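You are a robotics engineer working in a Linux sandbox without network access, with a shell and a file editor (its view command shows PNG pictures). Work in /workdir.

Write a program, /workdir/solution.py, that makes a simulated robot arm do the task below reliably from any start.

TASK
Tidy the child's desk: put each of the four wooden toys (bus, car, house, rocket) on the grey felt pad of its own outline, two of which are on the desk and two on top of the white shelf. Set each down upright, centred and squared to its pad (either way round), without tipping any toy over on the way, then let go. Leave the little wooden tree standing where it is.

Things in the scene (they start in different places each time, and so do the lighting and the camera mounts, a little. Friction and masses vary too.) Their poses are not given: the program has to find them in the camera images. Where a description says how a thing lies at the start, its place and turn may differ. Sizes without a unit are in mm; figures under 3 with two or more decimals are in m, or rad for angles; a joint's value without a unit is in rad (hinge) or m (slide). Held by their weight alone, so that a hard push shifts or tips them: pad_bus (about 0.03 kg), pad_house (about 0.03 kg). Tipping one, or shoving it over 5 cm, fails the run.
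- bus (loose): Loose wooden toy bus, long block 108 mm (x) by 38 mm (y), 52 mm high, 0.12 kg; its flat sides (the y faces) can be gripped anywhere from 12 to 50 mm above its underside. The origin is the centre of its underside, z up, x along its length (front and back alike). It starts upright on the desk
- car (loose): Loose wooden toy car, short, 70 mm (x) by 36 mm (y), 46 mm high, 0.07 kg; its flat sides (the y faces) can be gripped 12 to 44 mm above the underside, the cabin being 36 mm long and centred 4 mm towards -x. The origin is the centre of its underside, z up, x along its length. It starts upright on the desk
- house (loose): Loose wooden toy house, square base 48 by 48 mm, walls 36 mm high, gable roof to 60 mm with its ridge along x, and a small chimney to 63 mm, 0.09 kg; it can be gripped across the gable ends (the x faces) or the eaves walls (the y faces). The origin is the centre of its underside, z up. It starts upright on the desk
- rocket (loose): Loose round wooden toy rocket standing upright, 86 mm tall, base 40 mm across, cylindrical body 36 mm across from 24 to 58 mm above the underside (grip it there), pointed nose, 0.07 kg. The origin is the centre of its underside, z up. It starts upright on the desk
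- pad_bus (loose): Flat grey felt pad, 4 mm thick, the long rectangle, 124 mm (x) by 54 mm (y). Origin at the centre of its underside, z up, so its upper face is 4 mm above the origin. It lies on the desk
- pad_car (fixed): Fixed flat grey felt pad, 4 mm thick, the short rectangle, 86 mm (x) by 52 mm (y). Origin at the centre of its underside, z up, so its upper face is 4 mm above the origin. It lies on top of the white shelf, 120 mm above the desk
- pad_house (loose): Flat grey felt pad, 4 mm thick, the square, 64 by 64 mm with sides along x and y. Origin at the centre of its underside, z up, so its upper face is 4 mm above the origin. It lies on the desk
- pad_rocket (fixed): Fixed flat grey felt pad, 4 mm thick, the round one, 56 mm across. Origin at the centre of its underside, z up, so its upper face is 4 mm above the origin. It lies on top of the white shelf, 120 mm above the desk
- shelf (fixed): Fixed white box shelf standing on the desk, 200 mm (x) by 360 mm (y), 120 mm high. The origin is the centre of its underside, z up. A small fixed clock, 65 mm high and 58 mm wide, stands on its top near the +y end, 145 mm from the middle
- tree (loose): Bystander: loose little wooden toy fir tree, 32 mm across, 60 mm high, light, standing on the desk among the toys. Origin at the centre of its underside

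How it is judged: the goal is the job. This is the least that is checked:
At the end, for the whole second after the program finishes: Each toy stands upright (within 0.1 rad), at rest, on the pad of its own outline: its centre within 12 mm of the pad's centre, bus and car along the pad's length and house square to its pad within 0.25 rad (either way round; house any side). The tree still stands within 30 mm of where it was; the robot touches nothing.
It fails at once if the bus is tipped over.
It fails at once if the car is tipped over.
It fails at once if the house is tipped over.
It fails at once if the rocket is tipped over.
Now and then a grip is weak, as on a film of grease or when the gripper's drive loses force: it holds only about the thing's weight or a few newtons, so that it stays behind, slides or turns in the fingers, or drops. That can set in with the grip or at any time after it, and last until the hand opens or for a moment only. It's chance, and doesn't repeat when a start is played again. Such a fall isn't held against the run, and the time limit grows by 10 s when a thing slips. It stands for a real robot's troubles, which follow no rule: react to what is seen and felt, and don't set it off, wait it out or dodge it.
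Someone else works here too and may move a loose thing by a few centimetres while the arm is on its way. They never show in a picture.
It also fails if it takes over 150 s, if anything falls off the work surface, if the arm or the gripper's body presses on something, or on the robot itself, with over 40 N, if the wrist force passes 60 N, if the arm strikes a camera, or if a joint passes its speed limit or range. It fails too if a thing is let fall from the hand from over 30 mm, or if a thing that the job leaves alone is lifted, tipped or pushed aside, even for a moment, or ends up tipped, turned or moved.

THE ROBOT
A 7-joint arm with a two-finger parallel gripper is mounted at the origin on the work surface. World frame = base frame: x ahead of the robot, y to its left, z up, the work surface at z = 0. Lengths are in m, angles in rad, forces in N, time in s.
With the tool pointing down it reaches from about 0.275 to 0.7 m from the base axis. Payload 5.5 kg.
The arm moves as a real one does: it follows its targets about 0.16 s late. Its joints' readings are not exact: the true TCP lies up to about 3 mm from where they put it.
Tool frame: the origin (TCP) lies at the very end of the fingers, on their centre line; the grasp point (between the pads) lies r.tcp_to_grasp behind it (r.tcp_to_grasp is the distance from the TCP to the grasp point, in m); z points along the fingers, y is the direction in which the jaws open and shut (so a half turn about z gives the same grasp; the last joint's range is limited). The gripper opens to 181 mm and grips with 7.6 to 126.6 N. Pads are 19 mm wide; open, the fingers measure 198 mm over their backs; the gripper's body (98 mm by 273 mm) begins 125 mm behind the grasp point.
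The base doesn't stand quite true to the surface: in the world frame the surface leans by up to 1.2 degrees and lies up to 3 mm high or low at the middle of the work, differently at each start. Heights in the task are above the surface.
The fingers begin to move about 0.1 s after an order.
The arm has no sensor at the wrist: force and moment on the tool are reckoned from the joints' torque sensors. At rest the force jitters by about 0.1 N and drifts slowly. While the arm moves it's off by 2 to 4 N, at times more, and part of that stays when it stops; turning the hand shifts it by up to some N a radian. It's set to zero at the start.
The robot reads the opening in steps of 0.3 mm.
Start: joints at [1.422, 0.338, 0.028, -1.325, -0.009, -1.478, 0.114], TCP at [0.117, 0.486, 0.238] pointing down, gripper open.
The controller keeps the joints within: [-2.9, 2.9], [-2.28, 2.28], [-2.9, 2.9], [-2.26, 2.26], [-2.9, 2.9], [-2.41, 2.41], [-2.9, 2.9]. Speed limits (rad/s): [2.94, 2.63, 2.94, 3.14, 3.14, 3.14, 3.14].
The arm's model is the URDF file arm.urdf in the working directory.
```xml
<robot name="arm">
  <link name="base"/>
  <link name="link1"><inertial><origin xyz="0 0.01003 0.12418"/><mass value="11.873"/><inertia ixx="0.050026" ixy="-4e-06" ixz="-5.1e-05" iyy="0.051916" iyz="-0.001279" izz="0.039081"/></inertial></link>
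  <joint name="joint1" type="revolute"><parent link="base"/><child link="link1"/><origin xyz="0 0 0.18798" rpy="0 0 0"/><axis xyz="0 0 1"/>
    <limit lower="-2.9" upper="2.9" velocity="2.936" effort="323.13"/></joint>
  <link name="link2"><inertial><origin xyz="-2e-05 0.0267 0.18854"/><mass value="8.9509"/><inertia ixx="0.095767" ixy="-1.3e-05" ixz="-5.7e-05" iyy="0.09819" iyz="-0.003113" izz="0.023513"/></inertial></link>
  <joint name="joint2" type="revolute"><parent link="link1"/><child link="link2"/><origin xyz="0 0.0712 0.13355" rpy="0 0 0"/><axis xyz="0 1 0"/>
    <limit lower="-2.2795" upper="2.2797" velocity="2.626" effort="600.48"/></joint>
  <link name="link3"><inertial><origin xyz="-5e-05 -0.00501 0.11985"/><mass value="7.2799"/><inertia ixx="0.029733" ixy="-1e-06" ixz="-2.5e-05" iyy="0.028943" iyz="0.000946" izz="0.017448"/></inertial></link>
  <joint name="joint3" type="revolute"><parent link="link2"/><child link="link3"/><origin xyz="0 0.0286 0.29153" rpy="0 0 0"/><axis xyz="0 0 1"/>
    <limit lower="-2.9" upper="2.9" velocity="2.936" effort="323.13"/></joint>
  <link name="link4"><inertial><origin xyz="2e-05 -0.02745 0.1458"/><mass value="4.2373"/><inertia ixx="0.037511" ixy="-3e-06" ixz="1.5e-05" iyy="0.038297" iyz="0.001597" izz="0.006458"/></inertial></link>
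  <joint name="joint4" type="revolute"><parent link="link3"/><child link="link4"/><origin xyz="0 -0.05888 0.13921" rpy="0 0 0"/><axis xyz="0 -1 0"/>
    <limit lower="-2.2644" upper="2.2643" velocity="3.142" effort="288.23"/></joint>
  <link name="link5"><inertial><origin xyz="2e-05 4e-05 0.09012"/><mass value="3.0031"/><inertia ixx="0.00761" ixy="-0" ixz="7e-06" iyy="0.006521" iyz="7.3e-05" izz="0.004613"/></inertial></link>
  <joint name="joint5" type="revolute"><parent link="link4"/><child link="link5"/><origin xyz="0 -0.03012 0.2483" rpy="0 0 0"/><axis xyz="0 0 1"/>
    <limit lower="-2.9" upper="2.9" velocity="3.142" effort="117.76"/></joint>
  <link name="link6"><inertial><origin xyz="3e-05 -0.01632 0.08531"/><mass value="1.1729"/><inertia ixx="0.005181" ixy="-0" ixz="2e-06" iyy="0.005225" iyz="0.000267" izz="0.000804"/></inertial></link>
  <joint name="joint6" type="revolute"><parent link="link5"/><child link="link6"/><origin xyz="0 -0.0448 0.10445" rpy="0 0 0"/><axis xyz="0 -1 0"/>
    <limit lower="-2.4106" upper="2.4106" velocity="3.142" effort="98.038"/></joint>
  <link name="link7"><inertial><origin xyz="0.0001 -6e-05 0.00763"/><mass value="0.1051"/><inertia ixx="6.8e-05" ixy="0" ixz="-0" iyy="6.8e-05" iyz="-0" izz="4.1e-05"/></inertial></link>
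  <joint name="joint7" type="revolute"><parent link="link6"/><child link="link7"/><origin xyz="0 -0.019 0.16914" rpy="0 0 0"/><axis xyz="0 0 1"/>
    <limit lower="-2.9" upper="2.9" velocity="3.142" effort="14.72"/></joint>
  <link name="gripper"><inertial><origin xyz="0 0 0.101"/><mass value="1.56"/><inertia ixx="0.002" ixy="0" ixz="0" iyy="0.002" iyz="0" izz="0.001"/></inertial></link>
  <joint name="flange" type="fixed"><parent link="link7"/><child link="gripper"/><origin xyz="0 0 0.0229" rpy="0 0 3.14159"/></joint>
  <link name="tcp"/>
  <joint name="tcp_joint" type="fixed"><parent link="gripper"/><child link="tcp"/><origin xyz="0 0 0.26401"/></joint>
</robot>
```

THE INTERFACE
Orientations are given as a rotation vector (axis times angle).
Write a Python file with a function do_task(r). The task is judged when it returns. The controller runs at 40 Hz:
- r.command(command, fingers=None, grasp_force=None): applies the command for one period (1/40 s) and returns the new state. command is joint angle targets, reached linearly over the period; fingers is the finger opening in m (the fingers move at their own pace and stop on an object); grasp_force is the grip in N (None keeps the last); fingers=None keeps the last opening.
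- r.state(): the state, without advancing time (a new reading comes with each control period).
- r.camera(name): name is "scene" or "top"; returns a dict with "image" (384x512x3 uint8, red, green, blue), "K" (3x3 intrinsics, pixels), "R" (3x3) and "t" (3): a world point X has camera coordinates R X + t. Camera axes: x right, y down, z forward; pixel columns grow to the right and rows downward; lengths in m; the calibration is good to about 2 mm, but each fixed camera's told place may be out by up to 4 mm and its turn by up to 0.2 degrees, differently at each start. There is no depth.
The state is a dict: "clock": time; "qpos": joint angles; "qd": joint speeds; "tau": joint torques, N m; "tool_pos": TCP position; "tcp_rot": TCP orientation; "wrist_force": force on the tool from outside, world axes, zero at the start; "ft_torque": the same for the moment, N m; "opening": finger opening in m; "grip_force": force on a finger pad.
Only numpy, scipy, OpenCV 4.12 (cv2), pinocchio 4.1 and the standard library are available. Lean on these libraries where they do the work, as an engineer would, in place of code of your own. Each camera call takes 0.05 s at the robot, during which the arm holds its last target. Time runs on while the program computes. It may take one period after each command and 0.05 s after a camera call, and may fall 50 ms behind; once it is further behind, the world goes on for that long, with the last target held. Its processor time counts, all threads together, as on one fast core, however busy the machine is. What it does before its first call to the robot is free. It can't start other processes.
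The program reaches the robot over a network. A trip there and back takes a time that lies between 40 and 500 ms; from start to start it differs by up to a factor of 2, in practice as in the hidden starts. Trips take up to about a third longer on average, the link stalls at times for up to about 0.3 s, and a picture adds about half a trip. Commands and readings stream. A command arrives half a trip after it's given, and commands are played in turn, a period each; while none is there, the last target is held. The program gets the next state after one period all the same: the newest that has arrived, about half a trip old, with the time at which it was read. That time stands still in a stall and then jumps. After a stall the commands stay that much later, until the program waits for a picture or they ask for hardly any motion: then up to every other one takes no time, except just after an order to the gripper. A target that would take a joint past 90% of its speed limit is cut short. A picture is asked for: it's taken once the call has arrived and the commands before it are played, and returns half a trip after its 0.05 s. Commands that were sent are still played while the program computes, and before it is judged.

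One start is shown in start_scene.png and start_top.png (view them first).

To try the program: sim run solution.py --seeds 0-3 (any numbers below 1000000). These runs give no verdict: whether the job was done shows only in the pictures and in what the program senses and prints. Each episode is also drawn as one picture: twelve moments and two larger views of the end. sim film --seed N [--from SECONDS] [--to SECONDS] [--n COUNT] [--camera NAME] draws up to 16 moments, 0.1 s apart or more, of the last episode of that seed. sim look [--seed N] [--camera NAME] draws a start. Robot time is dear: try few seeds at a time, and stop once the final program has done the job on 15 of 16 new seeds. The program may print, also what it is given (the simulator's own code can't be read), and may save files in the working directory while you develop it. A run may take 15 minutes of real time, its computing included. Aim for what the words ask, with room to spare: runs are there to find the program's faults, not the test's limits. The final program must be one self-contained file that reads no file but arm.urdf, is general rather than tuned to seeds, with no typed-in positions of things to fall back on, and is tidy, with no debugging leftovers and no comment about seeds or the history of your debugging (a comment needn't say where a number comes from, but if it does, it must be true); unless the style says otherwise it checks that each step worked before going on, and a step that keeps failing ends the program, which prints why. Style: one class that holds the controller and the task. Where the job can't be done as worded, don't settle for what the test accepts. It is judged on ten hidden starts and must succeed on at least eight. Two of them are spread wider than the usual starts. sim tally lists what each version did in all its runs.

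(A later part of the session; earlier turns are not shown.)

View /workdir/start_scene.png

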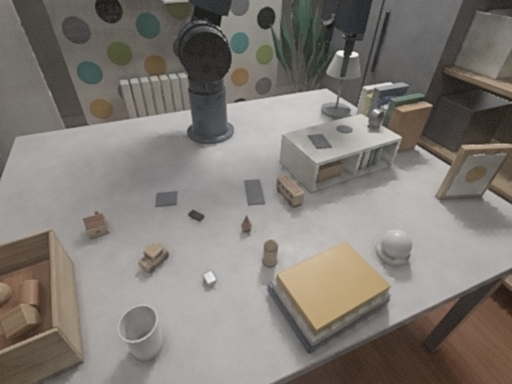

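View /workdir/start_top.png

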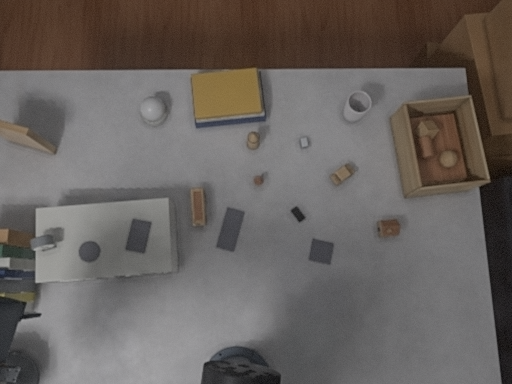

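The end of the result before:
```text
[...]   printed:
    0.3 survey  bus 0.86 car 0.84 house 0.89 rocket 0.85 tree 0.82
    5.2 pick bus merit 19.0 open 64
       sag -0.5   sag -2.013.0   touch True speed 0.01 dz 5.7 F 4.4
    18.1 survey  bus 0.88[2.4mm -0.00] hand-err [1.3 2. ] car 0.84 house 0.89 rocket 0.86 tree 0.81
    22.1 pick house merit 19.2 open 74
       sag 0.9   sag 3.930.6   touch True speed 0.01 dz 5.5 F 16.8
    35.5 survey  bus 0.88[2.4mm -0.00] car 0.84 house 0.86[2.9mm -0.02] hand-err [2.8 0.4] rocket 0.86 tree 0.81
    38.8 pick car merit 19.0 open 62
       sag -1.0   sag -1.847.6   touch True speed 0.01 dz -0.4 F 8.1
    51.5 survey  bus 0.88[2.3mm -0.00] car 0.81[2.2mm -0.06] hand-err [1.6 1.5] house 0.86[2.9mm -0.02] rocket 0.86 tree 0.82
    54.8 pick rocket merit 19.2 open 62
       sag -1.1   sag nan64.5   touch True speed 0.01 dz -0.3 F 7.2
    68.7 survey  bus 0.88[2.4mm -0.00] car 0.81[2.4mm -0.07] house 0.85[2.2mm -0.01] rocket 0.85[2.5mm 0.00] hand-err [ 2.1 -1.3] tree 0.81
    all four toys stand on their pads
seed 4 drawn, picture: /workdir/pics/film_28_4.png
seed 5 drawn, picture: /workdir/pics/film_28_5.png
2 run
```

```bash
cd /workdir; sed -i 's/self.lower(pose(\[0, 0, .007\])/self.lower(pose([0, 0, .009])/' solution.py; python3 - <<'E'
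s=open('dev/mk.py').read()
s=s.replace("print('   sag %.1f'%(o*1000),end='')","print(' sag %.1f '%(o*1000),end='')")
s=s.replace("def _found(s,fits):\n    txt=''","def _found(s,fits):\n    txt=''; _last=list(_rel)").replace("if n in s.pads and np","if n in s.pads and (n in _last or 'rocket' in _last) and np")
open('dev/mk.py','w').write(s)
E
python3 dev/mk.py; sim run dev/traced.py --seeds 6-9 | grep -v drawn;  sim run dev/traced.py --seeds 21,26,27,32 | grep -v drawn
```

```text
seed 6: ran (75.18 s, 4.13 s of it while the program computed)
  peaks (forces smoothed over 0.04 s; joint_speed as a share of its limit): {'wrist_N': 26.57, 'joint_speed': 0.42}
  printed:
    0.4 survey  bus 0.88 car 0.84 house 0.86 rocket 0.83 tree 0.80
    5.7 pick bus merit 19.3 open 64
     sag -0.1  sag -3.1 15.6   touch True speed 0.01 dz 3.0 F 12.8
    20.2 survey  bus 0.86[3.7mm -0.01] hand-err [-3.4  1.3] car 0.83 house 0.86 rocket 0.84 tree 0.80
    23.9 pick house merit 19.5 open 74
     sag 0.6  sag -0.7 32.6   touch True speed 0.01 dz 1.3 F 6.9
    37.5 survey  bus 0.86 car 0.84 house 0.87[1.6mm -0.06] hand-err [-0.2  1.6] rocket 0.84 tree 0.80
    41.4 pick car merit 18.8 open 62
     sag -3.9  sag nan 51.6   touch True speed 0.01 dz 1.3 F 6.2
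    55.9 survey  bus 0.86 car 0.83[3.4mm -0.00] hand-err [-0.8 -3.4] house 0.87 rocket 0.84 tree 0.79
    59.4 pick rocket merit 19.6 open 62
     sag 1.2  sag -1.6 68.4   touch True speed 0.01 dz 0.8 F 14.0
    73.2 survey  bus 0.86[3.8mm -0.01] car 0.83[3.3mm -0.00] house 0.87[1.6mm -0.07] rocket 0.83[0.9mm 0.00] hand-err [0.2 0.9] tree 0.79
    all four toys stand on their pads
seed 7: ran (73.26 s, 4.36 s of it while the program computed)
  peaks (forces smoothed over 0.04 s; joint_speed as a share of its limit): {'wrist_N': 29.64, 'joint_speed': 0.41}
  printed:
    0.3 survey  bus 0.87 car 0.85 house 0.88 rocket 0.87 tree 0.79
    4.9 pick bus merit 19.4 open 64
     sag -0.0  sag 0.4 12.8   touch True speed 0.01 dz 0.9 F 5.9
    17.6 survey  bus 0.86[0.4mm 0.00] hand-err [-0.3 -0.2] car 0.86 house 0.88 rocket 0.88 tree 0.80
    21.4 pick house merit 17.3 open 74
     sag -1.7  sag -1.1 29.9   touch True speed 0.01 dz -0.5 F 18.3
    34.7 survey  bus 0.86 car 0.85 house 0.85 hand-err [  49.1 -105.4] rocket 0.88 tree 0.80
    38.5 pick car merit 19.4 open 62
     sag 2.1  sag 3.8 48.0   touch True speed 0.01 dz 6.8 F 12.2
    51.9 survey  bus 0.86 car 0.83[1.5mm -0.03] hand-err [-1.   1.1] house 0.85 rocket 0.88 tree 0.79
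    55.9 pick rocket merit 19.5 open 62
     sag -0.0  sag 0.8 67.2   touch True speed 0.01 dz 4.9 F 3.2
    71.2 survey  bus 0.86[0.3mm 0.00] car 0.83[1.6mm -0.03] house 0.86[4.2mm 0.00] rocket 0.85[0.8mm 0.00] hand-err [ 0.3 -0.7] tree 0.80
    all four toys stand on their pads
seed 8: ran (74.77 s, 4.34 s of it while the program computed)
  peaks (forces smoothed over 0.04 s; joint_speed as a share of its limit): {'wrist_N': 28.85, 'joint_speed': 0.54}; upsets: ['bus was moved 16 mm at 4.5 s']
  printed:
    0.3 survey  bus 0.84 car 0.85 house 0.84 rocket 0.86 tree 0.77
    things have moved near the bus
    6.4 pick bus merit 19.0 open 64
     sag -1.2  sag -1.8 15.2   touch True speed 0.01 dz 1.9 F 13.2
    19.9 survey  bus 0.83[3.1mm 0.03] hand-err [3.  0.5] car 0.85 house 0.84 rocket 0.85 tree 0.78
    23.6 pick house merit 18.3 open 74
     sag -0.1  sag -1.2 32.4   touch True speed 0.01 dz 2.3 F 7.5
    37.3 survey  bus 0.83 car 0.85 house 0.82[0.8mm -0.09] hand-err [-0.6  0.4] rocket 0.86 tree 0.79
    40.5 pick car merit 19.2 open 62
     sag 1.4  sag 0.8 49.7   touch True speed 0.01 dz 2.4 F 5.1
    54.1 survey  bus 0.83 car 0.85[2.7mm 0.01] hand-err [-2.5  0.8] house 0.83 rocket 0.86 tree 0.79
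    58.1 pick rocket merit 19.2 open 62
     sag 0.3  sag -0.4 68.6   touch True speed 0.01 dz -4.7 F 13.5
    72.8 survey  bus 0.83[3.0mm 0.03] car 0.85[2.8mm 0.01] house 0.83[0.7mm -0.09] rocket 0.86[2.0mm 0.00] hand-err [0.9 1.8] tree 0.79
    all four toys stand on their pads
seed 9: ran (73.74 s, 3.92 s of it while the program computed)
  peaks (forces smoothed over 0.04 s; joint_speed as a share of its limit): {'wrist_N': 27.08, 'joint_speed': 0.44}; upsets: ['bus was moved 22 mm at 3.8 s']
  printed:
    0.3 survey  bus 0.88 car 0.86 house 0.87 rocket 0.88 tree 0.81
    things have moved near the bus
    5.8 pick bus merit 19.2 open 64
     sag -0.7  sag -1.7 13.9   touch True speed 0.01 dz 0.9 F 12.2
    18.3 survey  bus 0.83[3.9mm -0.01] hand-err [3.9 0.1] car 0.87 house 0.88 rocket 0.88 tree 0.81
    21.6 pick house merit 19.2 open 74
     sag -0.1  sag -1.7 30.5   touch True speed 0.01 dz 3.9 F 5.1
    34.9 survey  bus 0.83 car 0.87 house 0.85[0.6mm 0.02] hand-err [-0.   0.6] rocket 0.88 tree 0.81
    38.7 pick car merit 19.0 open 62
     sag 0.6  sag -1.1 49.5   touch True speed 0.01 dz 0.2 F 1.8
    53.3 survey  bus 0.83 car 0.81[4.1mm -0.08] hand-err [3.4 2.4] house 0.86 rocket 0.88 tree 0.81
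    56.9 pick rocket merit 19.5 open 62
     sag 0.3  sag -1.2 67.5   touch True speed 0.01 dz -1.8 F 3.7
    71.8 survey  bus 0.83[3.8mm -0.01] car 0.83[4.2mm -0.08] house 0.85[0.5mm 0.02] rocket 0.78[4.3mm 0.00] hand-err [ 4.3 -0. ] tree 0.81
    all four toys stand on their pads
4 run
seed 21: ran (85.53 s, 4.49 s of it while the program computed)
  peaks (forces smoothed over 0.04 s; joint_speed as a share of its limit): {'wrist_N': 27.39, 'joint_speed': 0.45}
  printed:
    0.3 survey  bus 0.84 car 0.86 house 0.87 rocket 0.84 tree 0.81
    5.1 pick bus merit 19.3 open 64
     sag -2.1  sag -1.7 13.2   touch True speed 0.01 dz 3.0 F 7.2
    18.1 survey  bus 0.86[2.3mm 0.00] hand-err [-2.   1.1] car 0.87 house 0.88 rocket 0.84 tree 0.81
    22.1 pick house merit 19.3 open 74
     sag -0.8  sag -0.9 32.4   touch True speed 0.01 dz 1.5 F 6.9
    36.4 survey  bus 0.86 car 0.87 house 0.85[5.3mm 0.04] hand-err [4.9 2. ] rocket 0.84 tree 0.81
    40.3 pick car merit 18.9 open 62
     sag -1.8 the grip on the car is weak
    47.8 survey  bus 0.86 car 0.86 house 0.85 rocket 0.84 tree 0.81
    51.8 pick car merit 18.9 open 62
     sag -1.1  sag -0.7 62.8   touch True speed 0.01 dz -1.1 F 4.9
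    67.0 survey  bus 0.86 car 0.79[2.3mm 0.02] hand-err [ 1.1 -2. ] house 0.85 rocket 0.84 tree 0.81
    70.4 pick rocket merit 19.5 open 62
     sag -1.0  sag 0.3 79.1   touch True speed 0.01 dz 3.2 F 7.5
    83.5 survey  bus 0.86[2.3mm 0.00] car 0.79[2.2mm 0.02] house 0.85[4.2mm 0.06] rocket 0.83[1.8mm 0.00] hand-err [ 0.5 -1.7] tree 0.81
    all four toys stand on their pads
seed 26: ran (72.48 s, 3.83 s of it while the program computed)
  peaks (forces smoothed over 0.04 s; joint_speed as a share of its limit): {'wrist_N': 29.46, 'joint_speed': 0.42}
  printed:
    0.3 survey  bus 0.86 car 0.85 house 0.87 rocket 0.87 tree 0.80
    5.1 pick bus merit 17.5 open 64
     sag -6.5  sag -7.3 13.6   touch True speed 0.01 dz 2.2 F 18.1
    18.4 survey  bus 0.88[1.2mm -0.03] hand-err [-0.3 -1.2] car 0.85 house 0.88 rocket 0.88 tree 0.79
    22.0 pick house merit 19.4 open 74
     sag 0.7  sag -1.8 30.4   touch True speed 0.01 dz 0.9 F 25.0
    35.0 survey  bus 0.87 car 0.85 house 0.86[1.5mm 0.02] hand-err [1.5 0.1] rocket 0.88 tree 0.80
    38.8 pick car merit 19.5 open 62
     sag -2.3  sag -5.4 49.4   touch True speed 0.01 dz -0.5 F 14.4
    53.4 survey  bus 0.87 car 0.87[2.2mm -0.03] hand-err [2.1 0.5] house 0.86 rocket 0.88 tree 0.79
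    56.7 pick rocket merit 19.6 open 62
     sag -0.6  sag -1.8 66.2   touch True speed 0.01 dz -3.8 F 9.1
    70.6 survey  bus 0.87[1.3mm -0.04] car 0.88[2.1mm -0.04] house 0.86[1.0mm 0.02] rocket 0.87[1.0mm 0.00] hand-err [-0.3 -0.9] tree 0.79
    all four toys stand on their pads
seed 27: ran (86.88 s, 4.47 s of it while the program computed)
  peaks (forces smoothed over 0.04 s; joint_speed as a share of its limit): {'wrist_N': 32.22, 'joint_speed': 0.42}; upsets: ['bus was moved 32 mm at 3.6 s']
  printed:
    0.3 survey  bus 0.88 car 0.87 house 0.86 rocket 0.87 tree 0.81
    things have moved near the bus
    6.4 pick bus merit 8.9 open 58
     sag 0.7  sag 1.5 14.5   touch True speed 0.01 dz 1.4 F 7.8
    18.7 survey  bus 0.85 hand-err [39.3 11. ] car 0.87 house 0.87 rocket 0.89 tree 0.83
    21.8 pick bus merit 19.5 open 64
     sag -1.7  sag 3.5 the bus's pad has moved
    30.6   touch True speed 0.01 dz 4.1 F 14.5
    34.9 survey  bus 0.86[29.4mm 0.17] hand-err [28.2  8.3] car 0.87 house 0.87 rocket 0.89 tree 0.83
    37.9 pick bus merit 19.5 open 64
     sag -1.7  sag -1.2 the bus's pad has moved
    47.3   touch True speed 0.01 dz 0.2 F 13.4
    51.6 survey  bus 0.86 hand-err [38.2 10.9] car 0.88 house 0.87 rocket 0.89 tree 0.83
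    54.6 pick bus merit 19.5 open 64
     sag -1.8  sag -1.1 the bus's pad has moved
    63.8   touch True speed 0.01 dz 0.1 F 11.7
    68.0 survey  bus 0.85 hand-err [39.6 11.9] car 0.87 house 0.87 rocket 0.89 tree 0.83
    71.1 pick bus merit 19.5 open 64
     sag -1.8  sag -1.3 the bus's pad has moved
    80.5   touch True speed 0.01 dz 0.0 F 30.5
    85.0 survey  bus 0.85 hand-err [40.  12.2] car 0.88 house 0.87 rocket 0.89 tree 0.83
    stopped: the bus is not on its pad after 5 tries
seed 32: ran (87.27 s, 4.3 s of it while the program computed)
  peaks (forces smoothed over 0.04 s; joint_speed as a share of its limit): {'wrist_N': 28.16, 'joint_speed': 0.43}
  printed:
    0.3 survey  bus 0.84 car 0.82 house 0.86 rocket 0.86 tree 0.84
    5.1 pick bus merit 16.2 open 64
     sag -5.0  sag -4.1 13.5   touch True speed 0.01 dz 0.7 F 13.0
    18.1 survey  bus 0.80[1.8mm -0.04] hand-err [ 0.4 -1.7] car 0.82 house 0.87 rocket 0.86 tree 0.84
    22.1 pick house merit 18.9 open 74
     sag -3.5  sag -4.1 30.3   touch True speed 0.01 dz 0.7 F 17.3
    35.2 survey  bus 0.80 car 0.82 house 0.87[6.0mm -0.06] hand-err [-3.1  5.2] rocket 0.86 tree 0.83
    38.7 pick house merit 19.2 open 74
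     sag -3.2  sag -2.5 46.1   touch True speed 0.01 dz 0.0 F 21.1
    50.8 survey  bus 0.80 car 0.82 house 0.87[1.4mm -0.03] hand-err [ 1.2 -0.7] rocket 0.86 tree 0.84
    54.3 pick car merit 17.7 open 62
     sag -0.8  sag -3.4 63.6   touch True speed 0.01 dz 1.4 F 5.9
    67.8 survey  bus 0.80 car 0.81[2.5mm 0.02] hand-err [ 1.  -2.3] house 0.87 rocket 0.86 tree 0.83
    71.2 pick rocket merit 19.1 open 62
     sag nan  sag -2.2 80.8   touch True speed 0.01 dz 0.5 F 2.3
    85.4 survey  bus 0.80[1.7mm -0.04] car 0.81[2.2mm 0.02] house 0.87[1.5mm -0.02] rocket 0.84[2.2mm 0.00] hand-err [ 1.8 -1.2] tree 0.83
    all four toys stand on their pads
4 run
```

```bash
cd /workdir; export OMP_NUM_THREADS=1 OPENBLAS_NUM_THREADS=1; cat > dev/padstat.py <<'E'
import sys,glob; sys.path[:0]=['.','dev']
import show,numpy as np,solution as S
from scipy.ndimage import map_coordinates
for k in range(6,len(glob.glob('dev/runs/*'))):
    L=show.load(k); pics=L['pics']; true=pics[2][4]; out=[]
    for i,p in enumerate(pics[2:],2):
        if p[0]=='top': continue
        t,v=show.mk(p); views=[v]; sv=pics[i-1][0]=='top'
        if sv: views=[show.mk(pics[i-1])[1],v]
        for n in('bus','house'):
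            T=true[n]; t.plane=np.array([T[2,3]-.002,0,0])
            if not sv and not(p[2]['grip_force']>1 and np.linalg.norm(p[2]['tool_pos'][:2]-T[:2,3])<.02): continue
            r=[]
            for vs in ([views,views[:1],views[1:]] if sv else [views]):
                sc,B=t.search_pad(n,vs,T[:2,3],.28); d=np.linalg.norm((B-T)[:2,3])*1000
                pts,_=S.rim(S.PADS[n].outline); f=np.mean([map_coordinates(~w.no_edge,S.project(w.P@T,pts).T[::-1],order=0).mean() for w in vs])
                r.append('%.2f/%.0f/f%.2f'%(sc,d,f))
            s_=('S' if sv else 'H')+n[0]+' '+' '.join(r)
            if not any(o[:2]==s_[:2] and o[3:6]==s_[3:6] for o in out): out.append(s_)
    print(k,' | '.join(out))
E
python3 dev/padstat.py
```

```text
6 Hb 0.72/4/f0.75 | Sb 0.46/6/f0.39 0.45/7/f0.20 0.57/3/f0.58 | Sh 0.95/0/f1.00 0.95/0/f1.00 0.95/0/f1.00 | Hh 0.81/0/f0.87 | Sh 0.47/3/f0.47 0.48/7/f0.39 0.52/3/f0.55
7 Hb 0.83/3/f0.90 | Sb 0.47/3/f0.44 0.47/6/f0.33 0.54/3/f0.56 | Sh 0.94/0/f1.00 0.94/0/f1.00 0.94/0/f1.00 | Hh 0.88/3/f0.89 | Sh 0.44/6/f0.38 0.47/6/f0.37 0.50/7/f0.38
8 Hb 0.64/4/f0.75 | Sb 0.48/3/f0.48 0.50/3/f0.46 0.50/3/f0.50 | Sh 0.95/0/f1.00 0.95/0/f1.00 0.95/0/f1.00 | Hh 0.92/3/f1.00 | Sh 0.49/4/f0.45 0.46/7/f0.31 0.57/4/f0.60 | Sb 0.51/3/f0.54 0.50/3/f0.52 0.55/3/f0.57
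9 Hb 0.66/4/f0.66 | Sb 0.54/0/f0.56 0.53/3/f0.55 0.56/3/f0.58 | Sh 0.84/0/f0.90 0.95/0/f1.00 0.74/0/f0.80 | Hh 0.55/6/f0.57 | Sh 0.43/4/f0.40 0.55/4/f0.49 0.34/91/f0.32 | Sh 0.54/4/f0.42 0.55/4/f0.43 0.53/7/f0.42
10 Hb 0.68/0/f0.74 | Sb 0.49/3/f0.54 0.48/3/f0.50 0.54/3/f0.58 | Sh 0.94/0/f1.00 0.95/0/f1.00 0.93/0/f1.00 | Hh 0.75/3/f0.80 | Sh 0.52/0/f0.58 0.54/3/f0.58 0.52/3/f0.57
11 Hb 0.92/0/f1.00 | Sb 0.50/4/f0.45 0.50/4/f0.35 0.54/3/f0.56 | Sh 0.93/0/f1.00 0.94/0/f1.00 0.92/0/f1.00 | Hh 0.82/4/f0.82 | Sb 0.49/4/f0.44 0.50/4/f0.33 0.54/3/f0.56 | Sh 0.46/3/f0.49 0.55/117/f0.44 0.54/3/f0.55
12 Hb 0.69/0/f0.76 | Sb 0.52/3/f0.51 0.51/4/f0.43 0.54/0/f0.59 | Sh 0.92/0/f1.00 0.94/0/f1.00 0.90/0/f1.00 | Hh 0.83/3/f0.98 | Sh 0.53/3/f0.55 0.56/3/f0.61 0.52/6/f0.49
13 Hb 0.67/3/f0.73 | Sb 0.46/3/f0.40 0.48/7/f0.31 0.54/7/f0.49 | Sh 0.93/0/f1.00 0.95/0/f1.00 0.91/0/f1.00 | Hh 0.80/0/f0.90 | Sh 0.52/3/f0.58 0.54/0/f0.57 0.52/4/f0.58
14 Hb 0.71/3/f0.74 | Sb 0.54/0/f0.58 0.53/0/f0.57 0.57/3/f0.59 | Sh 0.94/0/f1.00 0.95/0/f1.00 0.94/0/f1.00 | Hh 0.89/4/f0.98 | Sh 0.48/3/f0.49 0.55/3/f0.57 0.51/7/f0.42 | Sh 0.50/3/f0.49 0.56/3/f0.56 0.52/7/f0.42
15 Hb 0.67/0/f0.71 | Sb 0.52/3/f0.56 0.50/4/f0.55 0.54/6/f0.58 | Sh 0.82/0/f1.00 0.92/0/f1.00 0.74/3/f1.00 | Hh 0.66/0/f1.00 | Sh 0.50/0/f0.63 0.53/0/f0.58 0.51/12/f0.68 | Sh 0.49/0/f0.60 0.53/3/f0.54 0.51/6/f0.67
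16 Hb 0.69/3/f0.72 | Sb 0.52/4/f0.44 0.49/4/f0.30 0.56/3/f0.58 | Sh 0.95/0/f1.00 0.96/0/f1.00 0.93/0/f1.00 | Hh 0.93/4/f1.00 | Sh 0.53/0/f0.57 0.55/0/f0.55 0.56/3/f0.60 | Hh 0.56/6/f0.58
17 Sb 0.47/3/f0.44 0.52/45/f0.32 0.53/3/f0.57 | Sh 0.93/0/f1.00 0.94/0/f1.00 0.92/0/f1.00 | Hb 0.52/3/f0.56 | Hb 0.69/3/f0.74 | Hb 0.71/3/f0.76
```

```bash
cd /workdir; python3 - <<'E'
import pickle,cv2,numpy as np,sys
sys.path[:0]=['.']
import solution as S
d=pickle.load(open('dev/data/s3.pkl','rb')); V={n:c for n,c in d}
rows=[]
for z in (0,.06,.09,.12,.15):
    row=[]
    for n in('top','scene'):
        c=V[n]; P=c['K']@np.c_[c['R'],c['t']]
        y,x=np.meshgrid(np.arange(.1,-.8,-.002),np.arange(.9,.45,-.002))
        uv=S.project(P,np.dstack([x,y,x*0+z])).astype(np.float32); im=cv2.remap(c['image'][...,::-1].copy(),uv,None,1)
        row.append(im)
    g=[cv2.normalize(cv2.cvtColor(i,cv2.COLOR_BGR2GRAY),None,0,255,cv2.NORM_MINMAX) for i in row]
    row.append(np.dstack([g[0],g[0],g[1]])); r=np.hstack(row); cv2.putText(r,str(z),(5,20),0,.7,(0,0,255)); rows.append(r)
cv2.imwrite('dev/m.png',cv2.resize(np.vstack(rows),None,fx=1.4,fy=1.4))
E
```

View /workdir/dev/m.png

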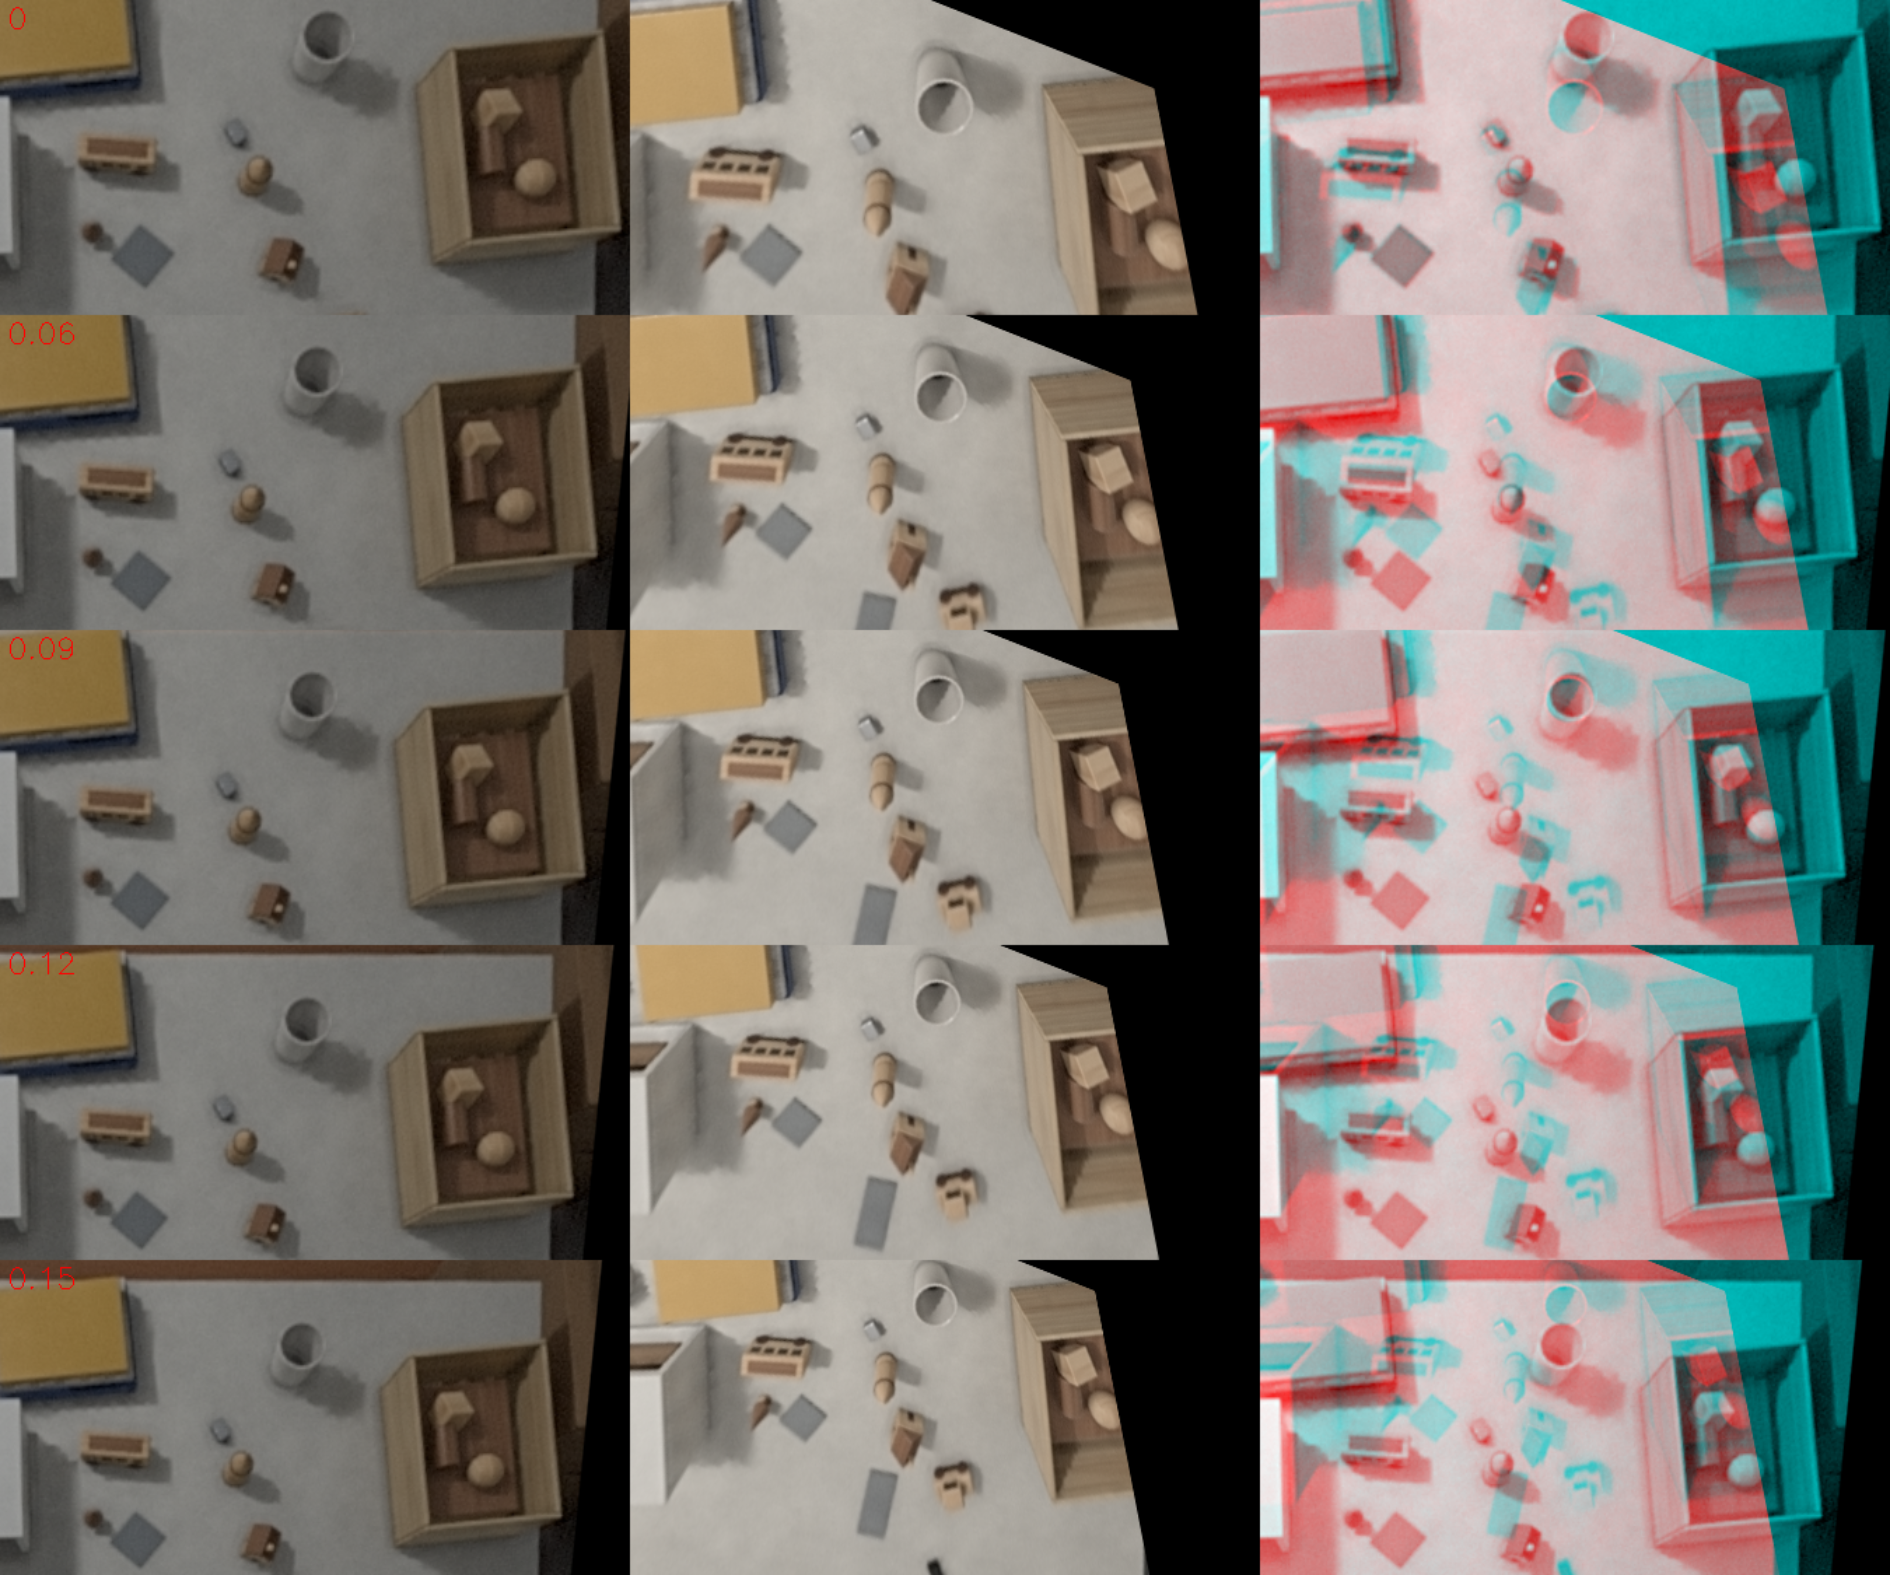

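```bash
cd /workdir; export OMP_NUM_THREADS=1 OPENBLAS_NUM_THREADS=1; python3 - <<'E'
import sys; sys.path[:0]=['dev']
from ed import Ed
e=Ed()
e.span("    def track_pad(self","    def find_shelf",'''    def track_pad(self, name):
        """Follow a loose pad if it is clearly seen somewhere else; say whether it has moved."""
        old, across = self.pads[name], 2 * np.linalg.norm(PADS[name].outline[0])
        stayed, _ = self.search_pad(name, self.views, old[:2, 3], across + .014)
        score, T = self.search_pad(name, self.views, old[:2, 3], across + .13)
        moved = score > max(GOOD_PAD_SCORE, stayed + .08)
        if moved:
            self.pads[name] = self.fit_pad(name, self.views, T)
            print(f"the {name}'s pad has been moved")
        return moved

''')
e.rep("MIN_TOY_SCORE, GOOD_TOY_SCORE, MIN_PAD_SCORE = .66, .74, .5","MIN_TOY_SCORE, GOOD_TOY_SCORE = .66, .74    # overlap of model and silhouettes\nMIN_PAD_SCORE, GOOD_PAD_SCORE = .50, .58    # share of the outline that shows as an edge")
e.span("            if self.dropped() or PADS[name].level > 0:","        return self.set_down(T)",'''            if self.dropped() or PADS[name].level > 0:
                break
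            self.look("scene")
            if not self.track_pad(name):
                break
''')
e.span("    def track_toy(self","    # ============================================================== the whole scene",'''    def track_toy(self, name):
        """Follow a toy if it is clearly seen somewhere else; say whether its place is known."""
        old = self.wood[name]
        stayed, _ = self.fit_toy(name, self.views, lambda x: old, [1.0], self.wood)
        guesses = [old @ pose(yaw=yaw) for yaw in WOOD[name].turns]
        _, T = self.search_toy(name, guesses, .07, self.wood)
        score, T = self.settle_toy(name, self.views, T, self.wood)
        if score > max(MIN_TOY_SCORE, stayed + .08):
            self.wood[name] = T
            print(f"the {name} has been moved")
            return True
        return stayed > .5

''')
e.span("            xy, level = backproject(top.P, pixel, SHELF","    def find_toys",'''            on_shelf, on_desk = (backproject(top.P, pixel, z + .03) for z in (SHELF_HEIGHT, 0))
            beyond = outside(footprint(self.shelf, SHELF), np.array([on_shelf, on_desk]))
            for xy, level, possible in ((on_shelf, SHELF_HEIGHT, beyond[0] < 0),
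                                        (on_desk, 0.0, beyond[1] > 0)):
                if possible and 40 < area < 3000 and WORK_RADII[0] < np.hypot(*xy) < WORK_RADII[1]:
                    yield xy, level, np.clip(.0015 * max(w, h) - .01, .016, .12)

''')
e.rep("""        self.wood = {name: T for name, (score, T) in fits.items() if score > MIN_TOY_SCORE}
""","""        self.wood = {name: T for name, (score, T) in fits.items()
                     if score > (MIN_TOY_SCORE if name in TOYS else .5)}
""")
e.rep('''"""How well the open hand fits in at a pose: its least clearance, less a clutter cost."""''','''"""The open hand's least clearance at a pose, and a cost for clutter under its fingers."""''')
e.rep("return clearance - .012 * marks","return clearance, .012 * marks")
e.span("    def plan_grasp(self","    def pad_is_free",'''    def plan_grasp(self, name):
        """The grasp with the most room around the open fingers, or None if none fits."""
        toy, obstacles, plans = WOOD[name], self.obstacles(name), []
        for (yaw, width, penalty), spare, shift in itertools.product(
                toy.grips, (.013, .010, .007), toy.shifts):
            T = self.wood[name] @ pose(yaw=yaw) @ pose([shift, 0, toy.tip], roll=np.pi)
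            if abs(self.coordinates(T)[3]) > np.pi / 2:
                T = T @ pose(yaw=np.pi)
            clearance, cost = self.room(T, width + 2 * spare, obstacles)
            cost += penalty + .25 * abs(shift) + .0005 * abs(self.coordinates(T)[3])
            if clearance > MIN_CLEARANCE and (penalty < .01 or shift == 0):
                plans.append(SimpleNamespace(hand=T, width=width, opening=width + 2 * spare,
                                             merit=min(clearance, spare + .004) + .2 * spare - cost))
        return max(plans, key=lambda plan: plan.merit, default=None)

    def plan_placing(self, name, in_hand, width):
        """The way to stand a held toy on its pad with the most room, or None if none fits."""
        pad, obstacles, plans = self.pads[name], self.obstacles(name), []
        base = hull(transform(pad, np.vstack(WOOD[name].parts))[:, :2])
        if any(gap(base, outline) < 0 and top > pad[2, 3] + .01 for outline, top in obstacles):
            return None
        for turn, spare in itertools.product(np.arange(0, 2 * np.pi - 1e-6, WOOD[name].period),
                                             (.010, .007)):
            T = pad @ pose([0, 0, PAD_HEIGHT / 2], turn) @ np.linalg.inv(in_hand)
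            twist = self.coordinates(T)[3]
            clearance, cost = self.room(T, width + 2 * spare, obstacles)
            cost += .002 * abs(twist - self.target[3])
            if clearance > MIN_CLEARANCE and abs(twist) < MAX_TWIST:
                plans.append(SimpleNamespace(hand=T, opening=width + 2 * spare,
                                             merit=min(clearance, spare + .004) + .2 * spare - cost))
        return max(plans, key=lambda plan: plan.merit, default=None)

''')
e.span("    def pad_is_free","    # ============================================================== picking","")
e.rep("RELEASE_GAP, HOVER = .010, .05\nMIN_MERIT = -.012\n","HOVER = .05                  # above a pad, for a last look at it\nMIN_CLEARANCE = .001\n")
e.rep("(np.pi / 2, .108, .02)","(np.pi / 2, .108, .014)"); e.rep("(np.pi / 2, .070, .02)","(np.pi / 2, .070, .016)")
e.span("    def approach(self","    def standoff",'''    def approach(self, name):
        """Hover over a toy until a fresh picture shows that the grasp holds good; return it."""
        for _ in range(MAX_TRIES):
            grasp = self.plan_grasp(name)
            if grasp is None:
                return None
            T, self.opening = grasp.hand, grasp.opening
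            self.travel(pose([0, 0, self.standoff(name, T)]) @ T)
            self.look("scene")
            before = dict(self.wood)
            near = [n for n in before if np.linalg.norm(before[n][:2, 3] - T[:2, 3]) < .16]
            lost = [n for n in near if self.in_sight(n) and not self.track_toy(n)]
            if name in lost:
                return None
            if all(self.wood[n] is before[n] for n in near):
                return grasp
        return None

''')
e.span("        plan = self.approach(name)","        before = self.sag()",'''        grasp = self.approach(name)
        if grasp is None:
            print(f"things have changed around the {name}")
            return False
        T, standoff = grasp.hand, self.standoff(name, grasp.hand)
        if self.lower(T, NEAR_SPEED, KNOCK_FORCE):
            print(f"the fingers touched something beside the {name}")
            self.rise(standoff)
            return False
        self.set_fingers(grasp.width - SQUEEZE)
        in_hand = np.linalg.inv(T) @ self.wood[name]
        in_hand[1, 3] = 0.0           # closing centres the toy between the jaws
        self.held = SimpleNamespace(name=name, width=self.state["opening"], pose=in_hand,
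                                    release=grasp.opening)
        if abs(self.held.width - grasp.width) > SQUEEZE / 2:
            print(f"the fingers did not close on the sides of the {name}")
            self.let_go()
            return False
''')
e.rep('''    def place(self, name):
        """Carry the held toy to its pad and stand it there; return the hand's pose at release."""
        for _ in range(3):
            _, T = self.plan_placing(name, self.held.pose, self.held.width)
            self.travel(pose([0, 0, HOVER]) @ T)
''','''    def place(self, name):
        """Carry the held toy to its pad and stand it there; return the hand's pose at release."""
        for _ in range(MAX_TRIES):
            plan = self.plan_placing(name, self.held.pose, self.held.width)
            if plan is None:
                print(f"the {name}'s pad is blocked: putting the {name} back")
                T = self.wood[name] @ np.linalg.inv(self.held.pose)
                self.travel(pose([0, 0, HOVER]) @ T)
                break
            T, self.held.release = plan.hand, plan.opening
            self.travel(pose([0, 0, HOVER]) @ T)
''')
e.rep("2.5 * TOUCH_FORCE","KNOCK_FORCE"); e.rep("TOUCH_FORCE = 3.5\n","TOUCH_FORCE, KNOCK_FORCE = 3.5, 9.0    # rises that count as contact, creeping and moving\n")
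e.rep("self.opening = held.width + 2 * RELEASE_GAP","self.opening = held.release")
e.rep("self.set_fingers(held.width + 2 * RELEASE_GAP)","self.set_fingers(held.release)")
e.span("    def choose(self","    def run",'''    def choose(self, names):
        """The first toy in the usual order with ample room at both ends, or else the best."""
        merits = {}
        for name in names:
            grasp = self.plan_grasp(name)
            placing = grasp and self.plan_placing(
                name, np.linalg.inv(grasp.hand) @ self.wood[name], grasp.width)
            if placing:
                merits[name] = min(grasp.merit, placing.merit, .006)
        if not merits:
            raise RuntimeError(f"there is no room for the fingers at the {names[0]} or its pad")
        return max(merits, key=merits.get)

''')
e.save()
s=open('dev/mk.py').read()
s=s.replace("(s.plan_grasp(n)[0]*1000,s.opening*1000)","(o.merit*1000 if o else -99,s.opening*1000)").replace("    if o or speed==TOUCH_SPEED:","    if s.held and (o or speed==TOUCH_SPEED):")
s=s.replace("open('dev/traced.py','w').write(s)","""import sys
if len(sys.argv)>1: s+=open(sys.argv[1]).read()
open('dev/traced.py','w').write(s)""")
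open('dev/mk.py','w').write(s)
open('dev/inj_drop.py','w').write('''
_pl=DeskTidier.place; _stp=DeskTidier.step; _inj=dict(n=None,done=set()); _rng=np.random.default_rng()
def _place(s,name):
    if name not in _inj['done']: _inj['done'].add(name); _inj['n']=int(_rng.integers(25,110))
    try: return _pl(s,name)
    finally: _inj['n']=None
def _step(s):
    keep=s.opening
    if _inj['n'] is not None and s.held:
        _inj['n']-=1
        if _inj['n']==0: _p(s,'INJECT',s.held.name,s.state['tool_pos']*1000)
        if -6<_inj['n']<=0: s.opening=s.held.width+.002
    _stp(s); s.opening=keep
DeskTidier.place=_place; DeskTidier.step=_step; TIME_LIMIT=160
''')
E
python3 dev/mk.py; sim run dev/traced.py --seeds 27,31 | grep -v drawn; python3 dev/mk.py dev/inj_drop.py;  sim run dev/traced.py --seeds 20,22
```

```text
seed 27: ran (87.78 s, 4.31 s of it while the program computed)
  peaks (forces smoothed over 0.04 s; joint_speed as a share of its limit): {'wrist_N': 32.36, 'joint_speed': 0.43}; upsets: ['bus was moved 32 mm at 3.6 s']
  printed:
    0.3 survey  bus 0.88 car 0.87 house 0.86 rocket 0.87 tree 0.81
    the bus has been moved
    6.4 pick bus merit 6.9 open 64
     sag 0.7  sag 1.5 14.6   touch True speed 0.01 dz 1.4 F 7.3
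    18.9 survey  bus 0.85[0.4mm -0.01] hand-err [0.1 0.4] car 0.87 house 0.87 rocket 0.89 tree 0.83
    22.0 pick house merit 16.0 open 74
     sag -1.1  sag -0.8 31.3   touch True speed 0.01 dz 0.7 F 9.6
    36.1 survey  bus 0.86 car 0.88 house 0.88[0.7mm -0.02] hand-err [ 0.5 -0.6] rocket 0.89 tree 0.83
    39.8 pick car merit 14.0 open 62
     sag 0.6 42.2   WEAK z 12 F 6.4
    the car slipped on being lifted
    42.7   weak ends z 15 F 14.0
    44.1   touch True speed 0.01 dz -131.8 F 22.4
    48.9 survey  bus 0.85 car 0.87 hand-err [602.6 -78.8] house 0.89 rocket 0.89 tree 0.83
    52.6 pick car merit 14.1 open 62
     sag 0.1  sag -0.0 56.7   WEAK z 117 F 5.5
    56.8   weak ends z 135 F 14.0
    62.4   touch True speed 0.01 dz 5.5 F 4.5
    66.4 survey  bus 0.85 car 0.84[0.8mm -0.04] hand-err [0.7 0.5] house 0.89 rocket 0.89 tree 0.83
    70.1 pick rocket merit 19.5 open 62
     sag 0.1  sag -0.7 81.4   touch True speed 0.01 dz 2.1 F 7.1
    85.9 survey  bus 0.85[0.4mm -0.01] car 0.84[0.9mm -0.03] house 0.89[0.7mm -0.02] rocket 0.79[0.2mm 0.00] hand-err [-0.2  0.2] tree 0.83
    all four toys stand on their pads
seed 31: ran (86.58 s, 4.3 s of it while the program computed)
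  peaks (forces smoothed over 0.04 s; joint_speed as a share of its limit): {'wrist_N': 29.53, 'joint_speed': 0.45}; upsets: ['bus was moved 18 mm at 4.3 s']
  printed:
    0.3 survey  bus 0.82 car 0.82 house 0.87 rocket 0.84 tree 0.79
    the bus has been moved
    6.3 pick bus merit 17.5 open 64
     sag -0.7  sag -1.2 15.3   touch True speed 0.01 dz 0.8 F 4.4
    20.2 survey  bus 0.83[4.4mm 0.02] hand-err [4.2 1.2] car 0.82 house 0.88 rocket 0.84 tree 0.80
    23.6 pick house merit 19.2 open 74
     sag -0.5  sag -2.1 32.3   touch True speed 0.01 dz -0.2 F 11.4
    37.4 survey  bus 0.83 car 0.82 house 0.87[1.3mm -0.03] hand-err [1.2 0.5] rocket 0.84 tree 0.80
    40.7 pick car merit 14.7 open 62
     sag -2.9  sag -2.8 49.7   touch True speed 0.01 dz 0.8 F 3.8
    54.0 survey  bus 0.83 car 0.81[0.9mm -0.03] hand-err [-0.8  0.2] house 0.87 rocket 0.84 tree 0.80
    57.9 pick rocket merit 19.0 open 62
     sag 0.3 the grip on the rocket is weak
    65.8 survey  bus 0.83 car 0.81 house 0.87 rocket 0.85 tree 0.80
    69.5 pick rocket merit 19.0 open 62
     sag -0.1  sag -1.4 75.7   WEAK z 236 F 6.4
    75.7   weak ends z 236 F 14.0
    80.4   touch True speed 0.01 dz 5.8 F 5.5
    84.7 survey  bus 0.83[4.4mm 0.02] car 0.81[0.8mm -0.03] house 0.87[1.3mm -0.03] rocket 0.83[1.4mm 0.00] hand-err [-1.4  0.4] tree 0.79
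    all four toys stand on their pads
2 run
seed 20: ran (56.42 s, 4.37 s of it while the program computed)
  peaks (forces smoothed over 0.04 s; joint_speed as a share of its limit): {'wrist_N': 4.53, 'joint_speed': 0.4}; upsets: ['bus was moved 26 mm at 3.9 s']
  printed:
    0.4 survey  bus 0.84 car 0.87 house 0.90 rocket 0.86 tree 0.80
    the bus has been moved
    6.4 pick bus merit 15.8 open 64
     sag 2.4  sag 0.2 11.3 INJECT bus [ 492.3 -134.1  111.5]
    11.5   WEAK z 110 F 0.6
    11.7   touch True speed 0.056 dz 65.1 F 2.4
    the bus fell from the hand
    11.8   weak ends z 91 F 0.0
    15.7 survey  bus 0.75 hand-err [ 13.7 -64.9] car 0.87 house 0.90 rocket 0.87 tree 0.65
    18.9 pick bus merit 10.2 open 64
    the fingers did not close on the sides of the bus
    25.3 survey  bus 0.77 car 0.87 house 0.90 rocket 0.87 tree 0.67
    28.6 pick bus merit 10.6 open 64
    the fingers did not close on the sides of the bus
    35.0 survey  bus 0.76 car 0.87 house 0.90 rocket 0.87 tree 0.70
    38.3 pick bus merit 12.0 open 64
    the fingers did not close on the sides of the bus
    44.8 survey  bus 0.76 car 0.87 house 0.90 rocket 0.87 tree 0.72
    48.1 pick bus merit 11.9 open 64
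    the fingers did not close on the sides of the bus
    54.5 survey  bus 0.77 car 0.87 house 0.90 rocket 0.87 tree 0.73
    stopped: the bus is not on its pad after 5 tries
seed 22: ran (113.98 s, 8.45 s of it while the program computed)
  peaks (forces smoothed over 0.04 s; joint_speed as a share of its limit): {'wrist_N': 49.94, 'joint_speed': 0.5}
  printed:
    0.3 survey  bus 0.85 car 0.83 house 0.85 rocket 0.84 tree 0.79
    5.3 pick bus merit 14.4 open 64
     sag 0.2 the grip on the bus is weak
    12.3 survey  bus 0.85 car 0.83 house 0.85 rocket 0.84 tree 0.79
    16.1 pick bus merit 14.8 open 64
     sag 0.1  sag 0.8 22.1 INJECT bus [ 498.4 -125.    67.9]
    22.3   WEAK z 58 F 0.0
    22.5   weak ends z 49 F 14.2
    22.5   touch True speed 0.056 dz 20.3 F 23.2
    27.2 survey  bus 0.82[3.7mm -0.03] hand-err [-3.7  0.2] car 0.83 house 0.85 rocket 0.84 tree 0.79
    30.7 pick house merit 15.2 open 74
     sag -1.7  sag -2.0 35.4 INJECT house [521.7 -18.7 109.5]
    35.6   WEAK z 109 F 0.0
    35.8   touch True speed 0.056 dz 72.2 F -0.4
    the house fell from the hand
    35.8   weak ends z 95 F 0.0
    39.4 survey  bus 0.83 car 0.83 house 0.85[26.5mm 0.08] hand-err [25.9  5.8] rocket 0.84 tree 0.81
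    42.7 pick house merit 14.1 open 74
     sag 1.0  sag -1.6 50.9   touch True speed 0.01 dz 6.6 F 4.4
    55.2 survey  bus 0.82 car 0.83 house 0.84[2.6mm -0.06] hand-err [ 2.1 -1.4] rocket 0.84 tree 0.82
    58.8 pick car merit 14.0 open 62
     sag -0.6  sag -0.6 63.3 INJECT car [675.8  11.  190.9]
    63.5   WEAK z 193 F 0.0
    63.7   touch True speed 0.056 dz 54.1 F -0.4
    the car fell from the hand
    63.7   weak ends z 194 F 0.0
    66.7 survey  bus 0.83 car 0.83 hand-err [320.8 120.6] house 0.84 rocket 0.84 tree 0.82
    70.2 pick car merit 14.2 open 62
     sag 0.7  sag 0.1 79.5   touch True speed 0.01 dz 3.4 F 15.7
    83.2 survey  bus 0.83 car 0.79[1.7mm -0.07] hand-err [-1.5 -0.8] house 0.84 rocket 0.84 tree 0.82
    86.9 pick rocket merit 19.1 open 62
     sag -1.3  sag -1.1 92.3 INJECT rocket [ 496.2 -125.6  209.6]
    92.5   WEAK z 209 F 0.1
    92.7   touch True speed 0.056 dz 54.2 F 0.1
    the rocket fell from the hand
    92.7   weak ends z 210 F 0.0
    96.5 survey  bus 0.83[3.4mm -0.03] car 0.76 house 0.83[4.7mm -0.03] rocket 0.55 hand-err [ 80.2 -77.9] tree 0.81
    97.5 survey  bus 0.82 car 0.76 house 0.83 rocket 0.55 tree 0.81
    98.4 survey  bus 0.83 car 0.76 house 0.83 rocket 0.55 tree 0.81
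    101.6 pick car merit 13.9 open 56
     sag 0.1  sag nan 108.5   touch True speed 0.056 dz 47.5 F 23.3
    112.0 survey  bus 0.83 car 0.67[5.8mm -0.08] hand-err [ 0.3 -5.8] house 0.83 tree 0.80
    stopped: the rocket is not to be seen standing anywhere
seed 20 drawn, picture: /workdir/pics/film_40_20.png
seed 22 drawn, picture: /workdir/pics/film_40_22.png
2 run
```

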